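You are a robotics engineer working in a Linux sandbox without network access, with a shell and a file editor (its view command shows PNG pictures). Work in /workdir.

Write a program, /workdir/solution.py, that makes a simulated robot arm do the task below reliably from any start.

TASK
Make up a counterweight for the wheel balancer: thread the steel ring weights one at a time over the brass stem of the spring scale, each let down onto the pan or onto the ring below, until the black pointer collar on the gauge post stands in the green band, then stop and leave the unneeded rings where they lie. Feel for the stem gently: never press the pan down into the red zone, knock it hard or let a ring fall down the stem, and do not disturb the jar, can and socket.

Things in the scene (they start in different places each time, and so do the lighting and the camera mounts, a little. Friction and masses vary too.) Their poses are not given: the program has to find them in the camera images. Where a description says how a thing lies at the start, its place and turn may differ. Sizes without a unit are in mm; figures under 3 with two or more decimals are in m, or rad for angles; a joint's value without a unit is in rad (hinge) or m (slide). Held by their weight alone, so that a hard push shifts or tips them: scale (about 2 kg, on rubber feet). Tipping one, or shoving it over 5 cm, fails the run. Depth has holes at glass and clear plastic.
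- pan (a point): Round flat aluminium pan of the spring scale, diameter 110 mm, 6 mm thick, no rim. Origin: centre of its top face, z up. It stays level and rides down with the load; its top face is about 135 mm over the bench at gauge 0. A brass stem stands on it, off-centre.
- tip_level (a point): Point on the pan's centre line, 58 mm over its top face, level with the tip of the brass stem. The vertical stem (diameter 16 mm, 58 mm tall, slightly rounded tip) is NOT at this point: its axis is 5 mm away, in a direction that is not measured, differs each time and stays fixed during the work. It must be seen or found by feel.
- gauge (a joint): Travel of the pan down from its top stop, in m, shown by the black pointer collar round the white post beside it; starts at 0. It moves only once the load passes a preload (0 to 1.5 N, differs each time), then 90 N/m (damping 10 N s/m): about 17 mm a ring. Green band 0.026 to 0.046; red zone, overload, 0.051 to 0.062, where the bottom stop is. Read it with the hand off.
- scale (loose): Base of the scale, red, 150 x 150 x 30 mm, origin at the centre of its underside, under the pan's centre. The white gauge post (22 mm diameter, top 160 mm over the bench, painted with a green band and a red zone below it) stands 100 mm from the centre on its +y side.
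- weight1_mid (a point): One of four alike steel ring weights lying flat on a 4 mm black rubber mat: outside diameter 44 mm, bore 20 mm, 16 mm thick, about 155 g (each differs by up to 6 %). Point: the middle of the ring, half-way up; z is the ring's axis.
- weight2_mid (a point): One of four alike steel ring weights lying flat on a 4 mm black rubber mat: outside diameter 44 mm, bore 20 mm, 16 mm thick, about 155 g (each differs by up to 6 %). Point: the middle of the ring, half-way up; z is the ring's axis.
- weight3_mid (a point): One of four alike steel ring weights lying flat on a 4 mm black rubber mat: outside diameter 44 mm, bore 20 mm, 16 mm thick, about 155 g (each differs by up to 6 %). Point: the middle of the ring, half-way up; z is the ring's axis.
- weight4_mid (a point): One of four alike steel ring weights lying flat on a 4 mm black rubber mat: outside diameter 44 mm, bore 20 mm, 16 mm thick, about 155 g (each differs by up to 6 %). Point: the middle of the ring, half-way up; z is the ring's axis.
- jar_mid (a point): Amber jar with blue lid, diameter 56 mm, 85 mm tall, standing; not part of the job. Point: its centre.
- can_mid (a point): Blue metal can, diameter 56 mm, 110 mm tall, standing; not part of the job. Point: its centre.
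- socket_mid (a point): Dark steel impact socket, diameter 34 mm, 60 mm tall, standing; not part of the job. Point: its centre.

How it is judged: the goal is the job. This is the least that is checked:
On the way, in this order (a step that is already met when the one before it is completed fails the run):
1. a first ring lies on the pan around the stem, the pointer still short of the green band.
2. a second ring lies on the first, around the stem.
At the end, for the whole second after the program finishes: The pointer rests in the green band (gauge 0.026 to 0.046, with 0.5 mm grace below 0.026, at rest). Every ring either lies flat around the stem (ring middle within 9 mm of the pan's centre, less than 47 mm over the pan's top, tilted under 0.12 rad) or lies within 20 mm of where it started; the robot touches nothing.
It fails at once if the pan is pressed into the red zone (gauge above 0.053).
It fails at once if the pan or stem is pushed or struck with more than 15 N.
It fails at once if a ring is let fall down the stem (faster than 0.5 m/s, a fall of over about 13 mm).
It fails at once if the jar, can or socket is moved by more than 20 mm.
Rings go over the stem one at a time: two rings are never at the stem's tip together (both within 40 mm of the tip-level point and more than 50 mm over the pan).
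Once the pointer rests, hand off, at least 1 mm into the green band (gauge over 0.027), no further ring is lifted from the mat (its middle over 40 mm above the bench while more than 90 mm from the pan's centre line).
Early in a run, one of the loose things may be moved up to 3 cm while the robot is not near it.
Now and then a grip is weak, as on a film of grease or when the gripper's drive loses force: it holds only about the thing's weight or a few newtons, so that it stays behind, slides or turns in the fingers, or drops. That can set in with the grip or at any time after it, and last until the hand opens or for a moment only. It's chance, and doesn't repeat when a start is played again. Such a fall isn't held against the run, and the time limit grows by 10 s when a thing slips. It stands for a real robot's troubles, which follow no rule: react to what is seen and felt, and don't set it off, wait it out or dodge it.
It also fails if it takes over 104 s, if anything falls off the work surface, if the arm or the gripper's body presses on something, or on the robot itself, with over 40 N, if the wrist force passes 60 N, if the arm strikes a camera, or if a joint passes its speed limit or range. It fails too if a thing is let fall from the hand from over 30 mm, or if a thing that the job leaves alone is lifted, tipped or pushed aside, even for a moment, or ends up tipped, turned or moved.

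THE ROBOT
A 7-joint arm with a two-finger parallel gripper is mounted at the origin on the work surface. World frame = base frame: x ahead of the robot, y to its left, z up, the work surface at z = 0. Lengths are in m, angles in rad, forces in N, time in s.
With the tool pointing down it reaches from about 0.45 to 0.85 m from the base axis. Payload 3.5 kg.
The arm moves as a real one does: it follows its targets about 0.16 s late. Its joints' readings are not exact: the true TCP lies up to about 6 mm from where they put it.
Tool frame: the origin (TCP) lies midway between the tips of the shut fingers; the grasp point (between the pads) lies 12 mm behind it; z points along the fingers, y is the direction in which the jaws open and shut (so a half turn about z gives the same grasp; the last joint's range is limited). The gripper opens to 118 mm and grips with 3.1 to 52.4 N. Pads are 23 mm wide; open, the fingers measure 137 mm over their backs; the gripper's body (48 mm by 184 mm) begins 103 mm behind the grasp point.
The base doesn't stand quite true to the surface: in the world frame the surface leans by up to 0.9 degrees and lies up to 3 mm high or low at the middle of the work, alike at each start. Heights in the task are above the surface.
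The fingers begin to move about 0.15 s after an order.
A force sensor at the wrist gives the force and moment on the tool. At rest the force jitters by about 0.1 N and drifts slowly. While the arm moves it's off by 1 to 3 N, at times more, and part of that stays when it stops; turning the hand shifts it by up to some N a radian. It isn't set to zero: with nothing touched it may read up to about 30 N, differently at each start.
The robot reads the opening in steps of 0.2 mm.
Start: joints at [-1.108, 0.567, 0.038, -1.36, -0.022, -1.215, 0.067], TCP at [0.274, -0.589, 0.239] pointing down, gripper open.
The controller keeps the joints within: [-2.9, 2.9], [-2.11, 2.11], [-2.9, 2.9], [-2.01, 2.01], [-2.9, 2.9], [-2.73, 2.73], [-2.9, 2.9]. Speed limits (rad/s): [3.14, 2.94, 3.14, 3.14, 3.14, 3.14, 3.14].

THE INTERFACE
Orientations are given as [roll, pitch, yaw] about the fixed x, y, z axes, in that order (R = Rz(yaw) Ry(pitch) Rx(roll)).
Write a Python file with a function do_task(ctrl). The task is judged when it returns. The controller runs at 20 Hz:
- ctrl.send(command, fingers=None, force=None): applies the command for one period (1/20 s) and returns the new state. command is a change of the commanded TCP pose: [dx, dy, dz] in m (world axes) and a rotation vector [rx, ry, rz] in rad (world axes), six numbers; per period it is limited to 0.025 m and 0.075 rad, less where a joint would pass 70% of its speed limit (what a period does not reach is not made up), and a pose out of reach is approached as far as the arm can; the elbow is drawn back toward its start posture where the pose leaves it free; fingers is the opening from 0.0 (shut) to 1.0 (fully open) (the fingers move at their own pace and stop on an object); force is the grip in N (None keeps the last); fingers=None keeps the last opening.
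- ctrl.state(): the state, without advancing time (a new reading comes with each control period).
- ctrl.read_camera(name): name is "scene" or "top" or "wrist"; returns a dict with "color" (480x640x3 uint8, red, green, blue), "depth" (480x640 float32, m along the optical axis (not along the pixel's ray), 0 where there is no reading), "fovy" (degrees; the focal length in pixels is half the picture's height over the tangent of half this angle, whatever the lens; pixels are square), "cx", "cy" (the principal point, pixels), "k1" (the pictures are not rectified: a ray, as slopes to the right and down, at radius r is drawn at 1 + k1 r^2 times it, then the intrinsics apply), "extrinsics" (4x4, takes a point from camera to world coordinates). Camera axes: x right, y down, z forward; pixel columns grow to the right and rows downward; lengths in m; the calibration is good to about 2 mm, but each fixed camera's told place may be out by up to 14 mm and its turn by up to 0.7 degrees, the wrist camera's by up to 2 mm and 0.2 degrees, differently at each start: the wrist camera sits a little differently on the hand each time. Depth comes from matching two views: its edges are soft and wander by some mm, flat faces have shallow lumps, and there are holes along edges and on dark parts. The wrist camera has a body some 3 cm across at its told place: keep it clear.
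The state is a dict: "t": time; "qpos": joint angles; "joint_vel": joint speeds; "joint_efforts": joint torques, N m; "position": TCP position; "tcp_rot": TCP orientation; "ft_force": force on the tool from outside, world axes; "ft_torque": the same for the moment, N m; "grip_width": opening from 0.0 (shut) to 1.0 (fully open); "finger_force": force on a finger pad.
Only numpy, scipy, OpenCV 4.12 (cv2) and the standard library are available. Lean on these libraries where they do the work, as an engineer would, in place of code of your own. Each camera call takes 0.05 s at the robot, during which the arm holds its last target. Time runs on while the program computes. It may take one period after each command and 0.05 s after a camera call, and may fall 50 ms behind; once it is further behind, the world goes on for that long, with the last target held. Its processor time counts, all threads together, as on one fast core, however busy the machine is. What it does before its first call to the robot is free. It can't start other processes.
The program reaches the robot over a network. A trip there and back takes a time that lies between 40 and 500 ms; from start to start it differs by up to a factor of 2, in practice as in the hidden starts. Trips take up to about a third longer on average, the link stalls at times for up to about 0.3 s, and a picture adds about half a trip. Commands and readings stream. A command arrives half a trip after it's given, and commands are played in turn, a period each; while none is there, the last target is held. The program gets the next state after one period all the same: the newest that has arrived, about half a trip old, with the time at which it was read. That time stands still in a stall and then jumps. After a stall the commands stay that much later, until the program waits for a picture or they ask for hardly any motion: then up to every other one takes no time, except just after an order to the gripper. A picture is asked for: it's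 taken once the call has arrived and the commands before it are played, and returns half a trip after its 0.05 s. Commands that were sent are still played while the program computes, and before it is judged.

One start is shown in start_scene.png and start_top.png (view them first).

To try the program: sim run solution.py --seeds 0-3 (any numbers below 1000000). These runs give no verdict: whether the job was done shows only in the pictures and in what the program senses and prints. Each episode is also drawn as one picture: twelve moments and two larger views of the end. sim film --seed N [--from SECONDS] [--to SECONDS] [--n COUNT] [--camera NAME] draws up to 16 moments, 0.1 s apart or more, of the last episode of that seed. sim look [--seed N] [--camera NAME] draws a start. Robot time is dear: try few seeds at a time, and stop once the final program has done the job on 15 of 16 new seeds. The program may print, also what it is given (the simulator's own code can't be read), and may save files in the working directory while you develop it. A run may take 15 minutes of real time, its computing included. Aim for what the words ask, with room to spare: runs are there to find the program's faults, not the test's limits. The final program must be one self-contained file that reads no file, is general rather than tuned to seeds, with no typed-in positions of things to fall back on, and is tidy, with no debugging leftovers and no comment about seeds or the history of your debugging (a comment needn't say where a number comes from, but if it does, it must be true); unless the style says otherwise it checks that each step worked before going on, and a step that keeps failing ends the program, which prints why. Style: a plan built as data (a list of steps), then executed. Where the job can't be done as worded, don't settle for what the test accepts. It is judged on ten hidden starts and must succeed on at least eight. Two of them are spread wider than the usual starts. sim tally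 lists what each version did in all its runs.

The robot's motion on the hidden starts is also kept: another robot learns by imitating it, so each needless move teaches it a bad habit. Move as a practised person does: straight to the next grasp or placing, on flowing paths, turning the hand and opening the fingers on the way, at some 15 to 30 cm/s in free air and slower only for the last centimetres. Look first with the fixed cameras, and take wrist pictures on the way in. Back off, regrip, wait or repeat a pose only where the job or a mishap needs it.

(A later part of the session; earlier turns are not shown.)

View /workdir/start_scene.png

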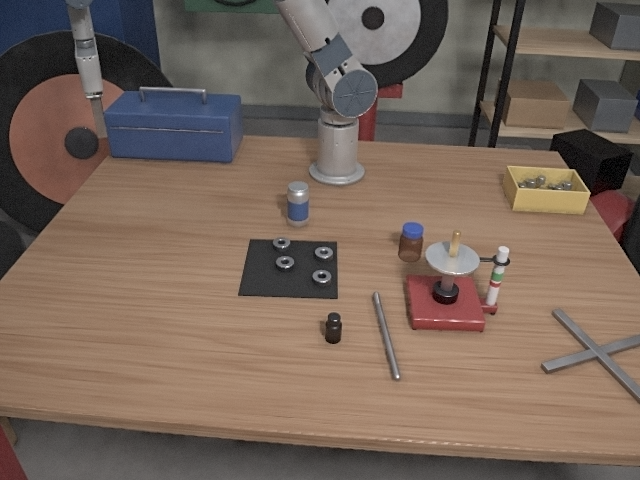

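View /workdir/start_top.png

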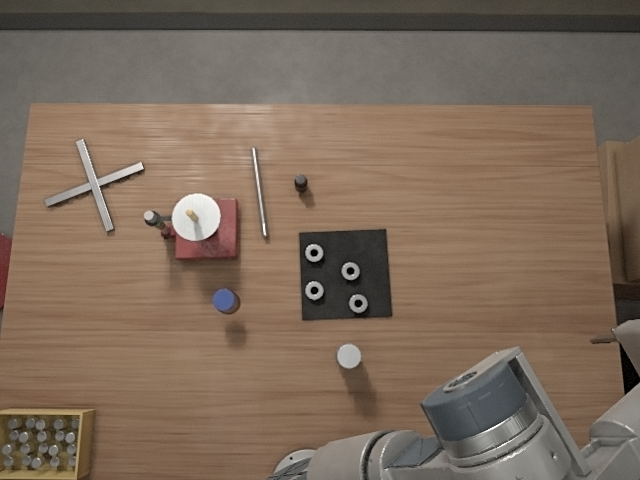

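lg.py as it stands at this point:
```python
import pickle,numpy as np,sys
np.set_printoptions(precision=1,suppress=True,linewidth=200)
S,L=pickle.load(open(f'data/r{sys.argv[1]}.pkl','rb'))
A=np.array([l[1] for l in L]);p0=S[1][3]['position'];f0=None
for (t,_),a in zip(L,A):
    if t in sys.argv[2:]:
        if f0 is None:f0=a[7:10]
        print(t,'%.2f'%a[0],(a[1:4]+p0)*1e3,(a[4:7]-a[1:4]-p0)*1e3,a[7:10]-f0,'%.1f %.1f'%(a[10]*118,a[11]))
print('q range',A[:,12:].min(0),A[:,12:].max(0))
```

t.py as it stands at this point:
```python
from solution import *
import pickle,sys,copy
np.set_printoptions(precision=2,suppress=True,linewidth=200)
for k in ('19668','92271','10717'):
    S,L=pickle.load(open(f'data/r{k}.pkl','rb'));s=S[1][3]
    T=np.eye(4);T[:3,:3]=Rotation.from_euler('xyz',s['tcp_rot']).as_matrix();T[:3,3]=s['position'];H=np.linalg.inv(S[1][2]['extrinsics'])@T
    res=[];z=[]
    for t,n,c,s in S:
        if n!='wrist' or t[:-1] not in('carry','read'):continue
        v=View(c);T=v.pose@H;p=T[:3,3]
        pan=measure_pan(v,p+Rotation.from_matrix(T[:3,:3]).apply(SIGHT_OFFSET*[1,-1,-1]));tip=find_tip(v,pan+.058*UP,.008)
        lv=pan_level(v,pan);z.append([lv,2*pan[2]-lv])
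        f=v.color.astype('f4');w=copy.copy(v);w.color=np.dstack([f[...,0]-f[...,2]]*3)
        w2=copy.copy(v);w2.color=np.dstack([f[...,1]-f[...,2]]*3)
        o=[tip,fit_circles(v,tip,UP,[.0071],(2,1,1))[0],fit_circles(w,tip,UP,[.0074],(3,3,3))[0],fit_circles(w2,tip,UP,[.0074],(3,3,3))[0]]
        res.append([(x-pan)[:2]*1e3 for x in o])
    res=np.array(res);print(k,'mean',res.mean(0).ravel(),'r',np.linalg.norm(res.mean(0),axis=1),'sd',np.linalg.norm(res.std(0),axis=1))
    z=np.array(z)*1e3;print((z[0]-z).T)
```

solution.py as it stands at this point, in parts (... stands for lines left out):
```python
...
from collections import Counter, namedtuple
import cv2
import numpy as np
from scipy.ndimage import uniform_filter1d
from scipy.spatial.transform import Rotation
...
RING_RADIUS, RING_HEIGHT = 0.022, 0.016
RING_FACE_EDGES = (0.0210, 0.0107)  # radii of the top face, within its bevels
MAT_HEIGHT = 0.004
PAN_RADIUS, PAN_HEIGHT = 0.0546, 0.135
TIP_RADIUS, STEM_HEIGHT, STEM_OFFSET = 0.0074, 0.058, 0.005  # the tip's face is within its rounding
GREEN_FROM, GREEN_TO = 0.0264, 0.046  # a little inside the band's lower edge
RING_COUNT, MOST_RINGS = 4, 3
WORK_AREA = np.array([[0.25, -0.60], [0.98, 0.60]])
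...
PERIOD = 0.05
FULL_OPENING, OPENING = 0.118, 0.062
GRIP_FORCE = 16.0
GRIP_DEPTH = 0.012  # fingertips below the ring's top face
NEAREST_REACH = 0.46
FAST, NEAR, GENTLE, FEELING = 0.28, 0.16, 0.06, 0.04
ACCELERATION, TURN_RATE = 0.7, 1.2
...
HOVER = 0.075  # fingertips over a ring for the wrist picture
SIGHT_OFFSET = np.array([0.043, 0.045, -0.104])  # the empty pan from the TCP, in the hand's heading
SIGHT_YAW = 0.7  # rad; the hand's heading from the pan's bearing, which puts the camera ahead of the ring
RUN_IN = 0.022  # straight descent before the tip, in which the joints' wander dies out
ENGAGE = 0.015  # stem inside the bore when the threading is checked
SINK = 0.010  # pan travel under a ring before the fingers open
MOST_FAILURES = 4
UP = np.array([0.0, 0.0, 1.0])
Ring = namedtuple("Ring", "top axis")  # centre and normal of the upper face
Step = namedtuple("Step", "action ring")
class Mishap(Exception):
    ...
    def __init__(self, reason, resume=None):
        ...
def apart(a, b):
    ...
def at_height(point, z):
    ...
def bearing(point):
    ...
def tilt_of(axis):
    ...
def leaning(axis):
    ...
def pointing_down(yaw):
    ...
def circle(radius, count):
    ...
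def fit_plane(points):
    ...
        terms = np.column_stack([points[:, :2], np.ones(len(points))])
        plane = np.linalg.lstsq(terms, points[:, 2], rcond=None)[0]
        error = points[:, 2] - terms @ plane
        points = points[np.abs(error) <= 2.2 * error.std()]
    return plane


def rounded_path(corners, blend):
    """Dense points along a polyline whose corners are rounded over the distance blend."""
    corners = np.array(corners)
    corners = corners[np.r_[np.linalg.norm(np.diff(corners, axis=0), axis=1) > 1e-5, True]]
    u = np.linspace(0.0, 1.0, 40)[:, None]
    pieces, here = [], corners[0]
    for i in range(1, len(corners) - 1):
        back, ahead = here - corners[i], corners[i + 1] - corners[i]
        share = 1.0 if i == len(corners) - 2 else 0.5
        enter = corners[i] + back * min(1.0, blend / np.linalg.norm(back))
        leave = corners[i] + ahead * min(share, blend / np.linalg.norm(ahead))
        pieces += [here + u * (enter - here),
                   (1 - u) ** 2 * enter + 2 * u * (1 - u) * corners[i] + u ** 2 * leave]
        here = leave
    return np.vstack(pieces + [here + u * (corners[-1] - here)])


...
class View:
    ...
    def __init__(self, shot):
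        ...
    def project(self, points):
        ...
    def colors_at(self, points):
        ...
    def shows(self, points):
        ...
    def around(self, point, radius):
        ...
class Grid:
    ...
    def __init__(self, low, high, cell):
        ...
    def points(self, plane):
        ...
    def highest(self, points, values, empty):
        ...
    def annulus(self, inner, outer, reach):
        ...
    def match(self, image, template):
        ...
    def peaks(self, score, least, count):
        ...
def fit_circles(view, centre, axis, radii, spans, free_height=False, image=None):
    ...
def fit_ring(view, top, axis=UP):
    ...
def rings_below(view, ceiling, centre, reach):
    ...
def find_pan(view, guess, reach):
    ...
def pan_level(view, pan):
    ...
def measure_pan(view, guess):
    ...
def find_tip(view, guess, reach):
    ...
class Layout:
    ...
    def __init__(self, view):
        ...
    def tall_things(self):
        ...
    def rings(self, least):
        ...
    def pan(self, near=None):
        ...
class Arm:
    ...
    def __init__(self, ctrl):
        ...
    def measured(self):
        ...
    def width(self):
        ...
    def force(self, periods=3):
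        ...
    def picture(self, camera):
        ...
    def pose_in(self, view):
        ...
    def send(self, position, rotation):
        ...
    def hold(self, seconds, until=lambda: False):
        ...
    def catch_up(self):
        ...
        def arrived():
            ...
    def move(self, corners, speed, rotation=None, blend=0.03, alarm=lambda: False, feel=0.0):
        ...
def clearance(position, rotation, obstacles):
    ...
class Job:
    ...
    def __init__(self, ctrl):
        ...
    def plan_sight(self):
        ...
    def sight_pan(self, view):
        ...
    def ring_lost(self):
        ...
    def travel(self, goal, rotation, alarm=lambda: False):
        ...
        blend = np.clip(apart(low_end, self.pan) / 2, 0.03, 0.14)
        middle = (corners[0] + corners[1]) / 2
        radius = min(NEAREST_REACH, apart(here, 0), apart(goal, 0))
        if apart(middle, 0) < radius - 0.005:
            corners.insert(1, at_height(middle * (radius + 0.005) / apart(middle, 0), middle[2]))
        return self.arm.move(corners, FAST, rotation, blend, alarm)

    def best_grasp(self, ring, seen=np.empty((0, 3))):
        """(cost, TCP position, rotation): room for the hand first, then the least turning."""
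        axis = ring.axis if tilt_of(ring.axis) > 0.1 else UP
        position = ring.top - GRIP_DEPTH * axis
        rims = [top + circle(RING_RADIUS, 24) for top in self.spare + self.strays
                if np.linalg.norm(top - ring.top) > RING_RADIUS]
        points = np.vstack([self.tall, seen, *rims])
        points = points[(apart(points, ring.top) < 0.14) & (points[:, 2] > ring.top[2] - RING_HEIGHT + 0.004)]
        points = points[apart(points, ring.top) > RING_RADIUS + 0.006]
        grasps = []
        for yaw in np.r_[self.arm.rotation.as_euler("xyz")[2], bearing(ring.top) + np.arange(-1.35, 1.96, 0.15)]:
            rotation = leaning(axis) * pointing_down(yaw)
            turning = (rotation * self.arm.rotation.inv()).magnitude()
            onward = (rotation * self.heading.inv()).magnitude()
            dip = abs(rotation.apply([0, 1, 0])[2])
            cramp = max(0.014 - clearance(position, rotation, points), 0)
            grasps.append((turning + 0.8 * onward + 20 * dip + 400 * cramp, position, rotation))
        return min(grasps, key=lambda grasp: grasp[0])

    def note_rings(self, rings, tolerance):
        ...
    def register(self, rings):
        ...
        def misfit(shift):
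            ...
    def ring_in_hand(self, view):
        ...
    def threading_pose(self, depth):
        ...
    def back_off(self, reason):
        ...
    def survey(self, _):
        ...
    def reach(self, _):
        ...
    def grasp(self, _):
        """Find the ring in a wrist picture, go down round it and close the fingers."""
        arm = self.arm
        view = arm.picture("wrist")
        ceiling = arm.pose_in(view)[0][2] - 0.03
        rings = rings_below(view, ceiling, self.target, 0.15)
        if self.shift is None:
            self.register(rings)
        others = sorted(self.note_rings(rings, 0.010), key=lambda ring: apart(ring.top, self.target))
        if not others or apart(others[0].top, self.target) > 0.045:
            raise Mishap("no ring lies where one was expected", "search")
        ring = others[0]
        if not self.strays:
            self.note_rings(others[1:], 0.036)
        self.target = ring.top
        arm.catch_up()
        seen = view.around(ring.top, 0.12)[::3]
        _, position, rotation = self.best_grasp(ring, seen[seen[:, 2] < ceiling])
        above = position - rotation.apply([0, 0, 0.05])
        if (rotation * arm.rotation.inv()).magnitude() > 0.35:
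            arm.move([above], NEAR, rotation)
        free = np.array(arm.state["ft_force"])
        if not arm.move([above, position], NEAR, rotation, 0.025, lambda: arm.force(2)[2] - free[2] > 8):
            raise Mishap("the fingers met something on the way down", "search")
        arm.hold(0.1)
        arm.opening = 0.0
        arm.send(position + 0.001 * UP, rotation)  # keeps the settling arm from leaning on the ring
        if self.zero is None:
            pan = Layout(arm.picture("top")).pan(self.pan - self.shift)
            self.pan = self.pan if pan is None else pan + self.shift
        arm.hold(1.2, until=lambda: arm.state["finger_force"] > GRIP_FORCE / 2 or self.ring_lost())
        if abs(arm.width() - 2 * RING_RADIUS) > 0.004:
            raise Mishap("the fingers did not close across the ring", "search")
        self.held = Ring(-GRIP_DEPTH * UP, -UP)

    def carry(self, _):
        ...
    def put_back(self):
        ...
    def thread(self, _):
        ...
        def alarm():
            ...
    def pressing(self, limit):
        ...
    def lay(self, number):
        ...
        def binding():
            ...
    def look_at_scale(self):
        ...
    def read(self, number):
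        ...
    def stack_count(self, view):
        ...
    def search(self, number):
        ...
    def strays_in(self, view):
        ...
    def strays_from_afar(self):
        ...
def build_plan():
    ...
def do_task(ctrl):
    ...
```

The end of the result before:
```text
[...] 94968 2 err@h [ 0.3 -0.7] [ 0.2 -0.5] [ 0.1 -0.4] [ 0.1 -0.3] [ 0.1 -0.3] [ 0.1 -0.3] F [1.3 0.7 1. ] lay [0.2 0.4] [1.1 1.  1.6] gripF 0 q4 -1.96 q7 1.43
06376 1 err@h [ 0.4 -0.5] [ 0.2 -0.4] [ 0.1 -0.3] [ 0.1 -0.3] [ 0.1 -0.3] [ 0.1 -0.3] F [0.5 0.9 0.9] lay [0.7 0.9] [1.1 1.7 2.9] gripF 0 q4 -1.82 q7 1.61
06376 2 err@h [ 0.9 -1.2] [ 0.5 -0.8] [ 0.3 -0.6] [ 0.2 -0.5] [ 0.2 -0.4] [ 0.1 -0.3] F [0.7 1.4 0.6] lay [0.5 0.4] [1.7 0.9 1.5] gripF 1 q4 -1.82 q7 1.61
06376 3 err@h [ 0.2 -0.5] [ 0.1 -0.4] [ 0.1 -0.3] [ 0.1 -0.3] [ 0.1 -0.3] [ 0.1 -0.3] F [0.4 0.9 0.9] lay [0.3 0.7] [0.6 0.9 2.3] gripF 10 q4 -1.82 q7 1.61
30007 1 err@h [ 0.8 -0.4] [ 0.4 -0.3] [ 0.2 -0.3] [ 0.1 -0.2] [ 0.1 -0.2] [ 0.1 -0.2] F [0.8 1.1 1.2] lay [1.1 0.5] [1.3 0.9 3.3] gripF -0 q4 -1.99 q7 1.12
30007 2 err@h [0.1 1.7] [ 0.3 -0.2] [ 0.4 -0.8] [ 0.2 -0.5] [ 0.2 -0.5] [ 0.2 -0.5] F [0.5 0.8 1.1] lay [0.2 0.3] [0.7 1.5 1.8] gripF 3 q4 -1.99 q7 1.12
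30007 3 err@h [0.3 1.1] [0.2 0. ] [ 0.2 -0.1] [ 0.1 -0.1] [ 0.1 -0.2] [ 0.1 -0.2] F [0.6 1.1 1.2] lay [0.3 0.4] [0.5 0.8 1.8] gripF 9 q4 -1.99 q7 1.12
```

```bash
cd /workdir; cat > t.py <<'E'
from solution import *
import pickle,sys
np.set_printoptions(precision=2,suppress=True,linewidth=200)
for k in ('22816','94968','06376','30007'):
    S,L=pickle.load(open(f'data/r{k}.pkl','rb'));A=np.array([l[1] for l in L]);T=np.array([l[0] for l in L]);p0=S[1][3]['position']
    for t in dict.fromkeys(T):
        a=A[T==t]
        if t[:5]=='grasp':print(k,t,len(a),'yaw',a[[0,-1],12]-a[[0,-1],18],'r',np.hypot(*a[-1,4:6]).round(3),a[-1,15].round(2))
    i=A[:,15].argmin();print('minq4',T[i],A[i,4:7],A[i,12:])
E
python3 t.py; python3 lg.py 22816 grasp3 carry3 | sed -n 16,48p;  python3 lg.py 22816 grasp1 | awk 'NR%3==0'
```

```text
22816 grasp1 57 yaw [-1.22 -0.01] r 0.664 -1.57
22816 grasp2 29 yaw [0.84 0.61] r 0.711 -1.35
22816 grasp3 29 yaw [1.26 1.18] r 0.572 -1.78
minq4 carry3 [ 0.53 -0.21  0.01] [-0.3   0.73 -0.04 -1.78  0.04 -0.64 -1.48]
94968 grasp1 58 yaw [-1.21  0.08] r 0.532 -1.95
94968 grasp2 28 yaw [1.21 1.15] r 0.555 -1.82
minq4 grasp1 [ 0.53 -0.06  0.06] [-0.24  0.56  0.26 -1.96 -0.23 -0.65 -0.15]
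06376 grasp1 43 yaw [-1.22 -0.49] r 0.651 -1.6
06376 grasp2 28 yaw [1.34 1.34] r 0.557 -1.82
06376 grasp3 28 yaw [1.25 1.23] r 0.675 -1.48
minq4 carry2 [ 0.52 -0.2   0.01] [-0.27  0.71 -0.06 -1.82  0.07 -0.62 -1.61]
30007 grasp1 56 yaw [-1.2   0.19] r 0.511 -1.98
30007 grasp2 30 yaw [0.93 0.92] r 0.628 -1.62
30007 grasp3 29 yaw [0.98 0.96] r 0.609 -1.68
minq4 grasp1 [ 0.5  -0.08  0.06] [-0.22  0.54  0.16 -1.99 -0.14 -0.62 -0.25]
grasp3 29.00 [ 530.6 -213.4    7.1] [-0.3 -0.9 37.3] [ 0.6 -0.   0.8] 62.0 0.0
grasp3 29.04 [ 530.6 -213.4    6.4] [-0.4 -0.9 31.4] [0.1 0.1 0.9] 62.0 0.0
grasp3 29.09 [ 530.6 -213.4    6.3] [-0.5 -0.8 23.8] [ 0.1 -0.1  1.3] 62.0 0.0
grasp3 29.13 [ 530.6 -213.4    6.3] [-0.6 -0.6 17.8] [-0.2 -0.  -0.1] 62.0 0.0
grasp3 29.20 [ 530.6 -213.4    6.3] [-0.8 -0.4  9.8] [-0.9 -0.  -0.6] 62.0 0.0
grasp3 29.25 [ 530.6 -213.4    7.3] [-0.9 -0.3  4.5] [-0.   1.6  1.4] 62.0 0.0
grasp3 29.28 [ 530.6 -213.4    7.3] [-0.9 -0.2  2.4] [-0.1  0.4  1.4] 62.0 0.0
grasp3 29.32 [ 530.6 -213.4    7.3] [-0.7 -0.2  0.8] [-0.1  0.4  1.5] 62.0 0.0
grasp3 29.40 [ 530.6 -213.4    7.3] [-0.3 -0.3 -0.3] [-0.2  0.8  1.5] 62.0 0.0
grasp3 29.45 [ 530.6 -213.4    7.3] [-0.  -0.3 -0.3] [0.1 0.6 1.5] 62.0 0.0
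grasp3 29.50 [ 530.6 -213.4    7.3] [ 0.  -0.3 -0.3] [-0.2  0.6  1.1] 62.0 0.0
grasp3 29.55 [ 530.6 -213.4    7.3] [-0.  -0.3 -0.3] [-0.1  0.5  1.1] 60.4 0.0
grasp3 29.60 [ 530.6 -213.4    7.3] [-0.  -0.3 -0.3] [-0.1  0.6  1.1] 52.6 0.0
grasp3 29.65 [ 530.6 -213.4    7.3] [-0.  -0.3 -0.3] [0.1 0.1 0.4] 43.0 17.6
carry3 29.68 [ 530.6 -213.4    7.8] [-0.  -0.3 -0.8] [0.3 0.4 0.9] 43.0 16.0
carry3 29.75 [ 530.6 -213.4    9. ] [-0.  -0.3 -2. ] [0.6 0.3 0.6] 43.0 16.0
carry3 29.81 [ 530.6 -213.4   11.6] [-0.  -0.3 -4.6] [0.3 0.2 0.4] 43.0 16.0
carry3 29.85 [ 530.6 -213.4   15.8] [-0.  -0.3 -8.8] [0.4 0.4 0.3] 43.0 16.0
carry3 29.88 [ 530.6 -213.4   21.9] [ -0.   -0.3 -14.9] [0.3 0.3 0.4] 43.0 16.0
carry3 29.95 [ 530.6 -213.4   29.7] [ -0.1  -0.3 -22.8] [0.2 0.4 0. ] 43.0 16.0
carry3 30.00 [ 530.6 -213.4   39.4] [ -0.1  -0.2 -32.4] [-0.   0.4 -0.3] 43.0 16.0
carry3 30.05 [ 530.6 -213.4   50.7] [ -0.1  -0.2 -43.6] [ 0.4  0.5 -1.1] 43.0 16.0
carry3 30.09 [ 530.6 -213.4   63.6] [ -0.8   0.  -55.5] [ 0.2  0.3 -1.3] 43.0 16.0
carry3 30.15 [ 530.6 -213.4   77.3] [ -2.5   0.6 -65.8] [-0.3  0.7 -1.4] 43.0 16.0
carry3 30.19 [ 530.6 -213.4   91.3] [ -3.9   1.1 -75.8] [-0.3 -0.5 -0.9] 43.0 16.0
carry3 30.25 [ 530.6 -213.3  105.3] [ -4.7   1.2 -81.5] [-1.6  0.8 -0.6] 43.0 16.0
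carry3 30.30 [ 531.  -212.5  119.2] [ -4.3   0.1 -86.1] [-1.5 -1.  -1.5] 43.0 16.0
carry3 30.33 [ 531.6 -210.9  133.1] [ -4.5  -1.7 -93. ] [-1.  -1.1 -1.3] 43.0 16.0
carry3 30.40 [ 532.7 -208.3  146.8] [ -5.1  -4.3 -91.2] [-1.  -1.8 -0.2] 43.0 16.0
carry3 30.43 [ 534.2 -204.7  160.3] [ -6.5  -8.  -98.3] [ 0.8 -1.9 -1.4] 43.0 16.0
carry3 30.50 [ 536.2 -199.7  173.2] [ -8.1 -12.9 -91.4] [-0.7  0.3 -3.1] 43.0 16.0
carry3 30.55 [ 538.8 -193.4  185.4] [-10.4 -18.9 -89.8] [ 0.7 -0.4 -1.6] 43.0 16.0
carry3 30.59 [ 542.  -185.7  196.6] [-13.2 -26.  -89.5] [ 0.6 -2.2  0.1] 43.0 16.0
grasp1 3.70 [ 637.5 -212.4   94.7] [ 0.6 -0.1  1.9] [ 0.1 -0.1 -0.2] 62.0 0.0
grasp1 3.84 [ 637.4 -211.9   93.4] [ 0.5 -0.7  2.5] [ 0.2  0.2 -0.1] 62.0 0.0
grasp1 3.99 [ 637.3 -211.    91. ] [-0.3 -2.7  4.2] [ 0.3 -0.5  0.3] 62.0 0.0
grasp1 4.12 [ 637.  -209.7   87.5] [-0.1 -2.5  6.1] [ 0.6  0.1 -0.1] 62.0 0.0
grasp1 4.29 [ 636.7 -208.    82.9] [-0.1 -2.9  7.3] [ 1.2 -0.   0.6] 62.0 0.0
grasp1 4.45 [ 636.4 -205.9   77.2] [-0.2 -3.6  8.6] [-1.1  0.2  0.9] 62.0 0.0
grasp1 4.58 [ 636.  -203.7   71.2] [-0.2 -4.4 10.6] [-0.1  0.7  0.7] 62.0 0.0
grasp1 4.74 [ 635.7 -201.7   65.9] [-0.1 -4.3 10.8] [-0.6  0.6 -0.9] 62.0 0.0
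grasp1 4.89 [ 635.4 -200.2   61.7] [ 0.2 -3.8 10.5] [-1.   2.  -0.6] 62.0 0.0
grasp1 5.03 [ 635.2 -199.    58.6] [ 0.3 -3.1  9.2] [-0.7  0.3 -1.4] 62.0 0.0
grasp1 5.19 [ 635.1 -198.3   56.7] [ 0.  -2.1  6.3] [-1.5  0.2  0.6] 62.0 0.0
grasp1 5.34 [ 635.1 -198.    55.8] [-0.1 -1.2  3.8] [-1.8  0.   0.3] 62.0 0.0
grasp1 5.49 [ 635.1 -197.9   55.5] [-0.3 -0.4  2. ] [-1.3 -0.2 -0.6] 62.0 0.0
grasp1 5.65 [ 635.1 -197.9   47.3] [-0.  -0.2  9. ] [-1.4  0.1  0.4] 62.0 0.0
grasp1 5.79 [ 635.1 -197.9   26.2] [-1.1 -0.4 28.6] [-1.9 -0.  -0.2] 62.0 0.0
grasp1 5.94 [ 635.1 -197.9    9.2] [-1.3 -1.1 38.7] [-1.6  0.9  0.6] 62.0 0.0
grasp1 6.09 [ 635.1 -197.9    5.7] [ 1.1 -1.1 24.7] [-1.9 -0.3 -0.1] 62.0 0.0
grasp1 6.22 [ 635.1 -197.9    6.7] [ 1.2 -0.8  8.1] [-2.9 -0.1 -0.6] 62.0 0.0
grasp1 6.68 [ 635.1 -197.9    6.7] [-1.5  0.3 -0.8] [-1.3 -0.5  0.4] 43.5 16.0
```

```bash
cd /workdir; cat > t.py <<'E'
from solution import *
import pickle
ims=[]
for k in ('22816','94968'):
  S,L=pickle.load(open(f'data/r{k}.pkl','rb'))
  for t,n,c,s in S:
    if t in('grasp1',) and n=='wrist':
        v=View(c);P=v.cloud;m=(P[:,2]<.07)&(P[:,2]>.007);im=c['color'][...,::-1].copy()
        for u in v.project(P[m]).round().astype(int):cv2.circle(im,tuple(u),0,(0,0,255))
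        ims.append(im)
cv2.imwrite('pics/z.png',np.hstack(ims))
for k in ('19668','92271','10717','22816','94968','06376','30007'):
    S,L=pickle.load(open(f'data/r{k}.pkl','rb'))
    print(k,[ (t,n) for t,n,c,s in S if n=='scene'])
E
python3 t.py
```

View /workdir/pics/z.png

```text
19668 [('end', 'scene')]
92271 [('end', 'scene')]
10717 [('end', 'scene')]
22816 [('end', 'scene')]
94968 [('end', 'scene')]
06376 [('end', 'scene')]
30007 [('end', 'scene')]
```

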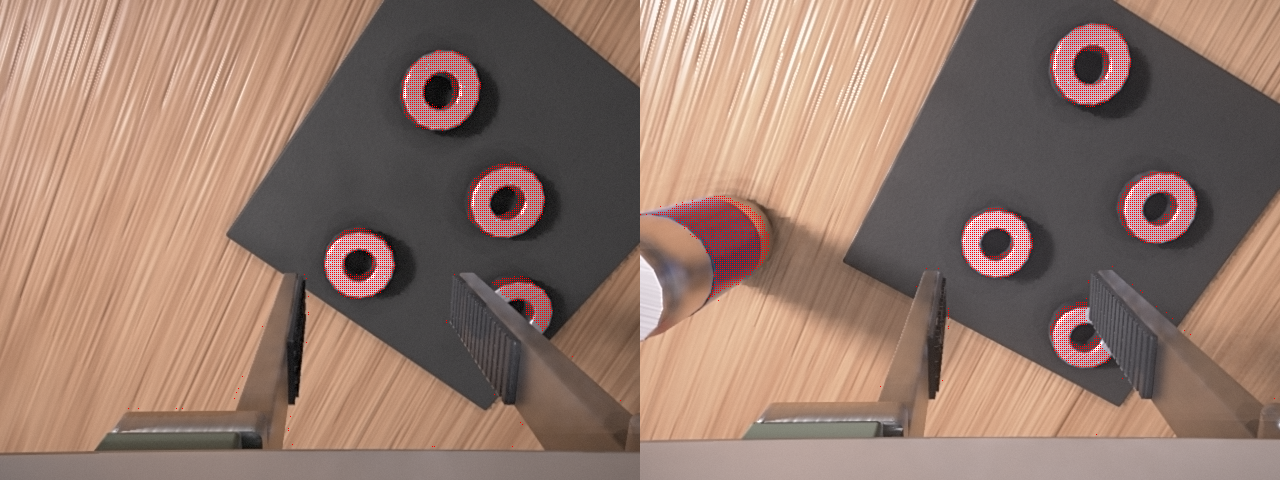

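```bash
cd /workdir; cat > edlib.py <<'E'
s=open('solution.py').read()
def rep(a,b):
    global s
    assert s.count(a)==1,(s.count(a),a); s=s.replace(a,b)
def block(a,b,new):
    global s
    i=s.index(a);j=s.index(b,i);s=s[:i]+new+s[j:]
def save(): open('solution.py','w').write(s)
E
cat > ed.py <<'E'
from edlib import *
rep("def rounded_path(",'''def solid(points):
    """One point for each small cube that holds many: drops the stray readings along depth edges."""
    cubes = np.floor(points / 0.005).astype(np.int64) @ [1 << 24, 1 << 12, 1]
    _, first, counts = np.unique(cubes, return_index=True, return_counts=True)
    return points[first[counts >= 5]]


def rounded_path(''')
rep('''    def best_grasp(self, ring, seen=np.empty((0, 3))):
        """(cost, TCP position, rotation): room for the hand first, then the least turning."""''',
'''    def best_grasp(self, ring, seen=None):
        """(cost, TCP position, rotation): room for the hand first, then the least turning.

        From afar the turn toward the scale is shared between the two ways. Over the ring, where seen
        holds the wrist camera's obstacles, the hand turns only for room.
        """''')
rep("np.vstack([self.tall, seen, *rims])","np.vstack([self.tall, *rims] + ([] if seen is None else [seen]))")
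rep("onward = (rotation * self.heading.inv()).magnitude()","onward = (rotation * self.heading.inv()).magnitude() if seen is None else 0.0")
rep("cramp = max(0.014 - clearance(position, rotation, points), 0)","cramp = max((0.015 if seen is None else 0.007) - clearance(position, rotation, points), 0)")
rep("turning + 0.8 * onward + 20 * dip + 400 * cramp","0.3 * (turning ** 2 + onward ** 2) + 20 * dip + 400 * cramp")
rep("seen = view.around(ring.top, 0.12)[::3]","seen = solid(view.around(ring.top, 0.12))")
save()
E
python3 ed.py
cat > sc.py <<'E'
from solution import *
import pickle,sys
np.set_printoptions(precision=2,suppress=True,linewidth=200)
ims=[]
for seed,k,g in ((0,'19668',39.7),(2,'10717',39.7),(3,'22816',39.2),(4,'94968',28.4),(5,'06376',39.8),(6,'30007',39.5)):
    v0=View(pickle.load(open(f'data/s{seed}.pkl','rb'))['scene']);S,L=pickle.load(open(f'data/r{k}.pkl','rb'));v1=View(S[-2][2])
    p=Layout(View(S[0][2])).pan();p=find_pan(v0,p,.05)
    # slide a patch on the pan's near rim straight down
    pts=(p+circle(1,120)[:,None]*np.arange(.036,.066,.001)[None,:,None]);pts=pts[np.r_[-12:13]]
    Y=np.arange(-.001,.05,.0001)
    from scipy.ndimage import gaussian_filter
    def edge(v,z):
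        a=np.linspace(-.6,.6,25);rim=p+np.c_[np.cos(a),np.sin(a),0*a]*.0546
        zz=np.arange(-.014,.008,.0002);P=rim[:,None]+UP*(z+zz)[None,:,None]
        c=v.colors_at(P).mean(0);return c,zz
    c0,zz=edge(v0,0);best=[]
    def ft(c):d=np.diff(c[:,2]/c[:,0]);return d/np.linalg.norm(d)
    for y in Y:best.append(ft(edge(v1,-y)[0])@ft(c0))
    print(seed,g,'scene',round(Y[np.argmax(best)]*1e3,1),round(max(best),2))
    u=v0.project(p).astype(int);ims.append(np.vstack([cv2.resize(v.color[u[1]-30:u[1]+60,u[0]-30:u[0]+70,::-1],None,fx=3,fy=3,interpolation=cv2.INTER_CUBIC) for v in(v0,v1)]))
cv2.imwrite('pics/z.png',np.hstack(ims))
E
python3 sc.py
```

View /workdir/pics/z.png

```text
Traceback (most recent call last):
  File "/workdir/sc.py", line 9, in <module>
    pts=(p+circle(1,120)[:,None]*np.arange(.036,.066,.001)[None,:,None]);pts=pts[np.r_[-12:13]]
         ~^~~~~~~~~~~~~~~~~~~~~~~~~~~~~~~~~~~~~~~~~~~~~~~~~~~~~~~~~~~~~
TypeError: unsupported operand type(s) for +: 'NoneType' and 'float'
```

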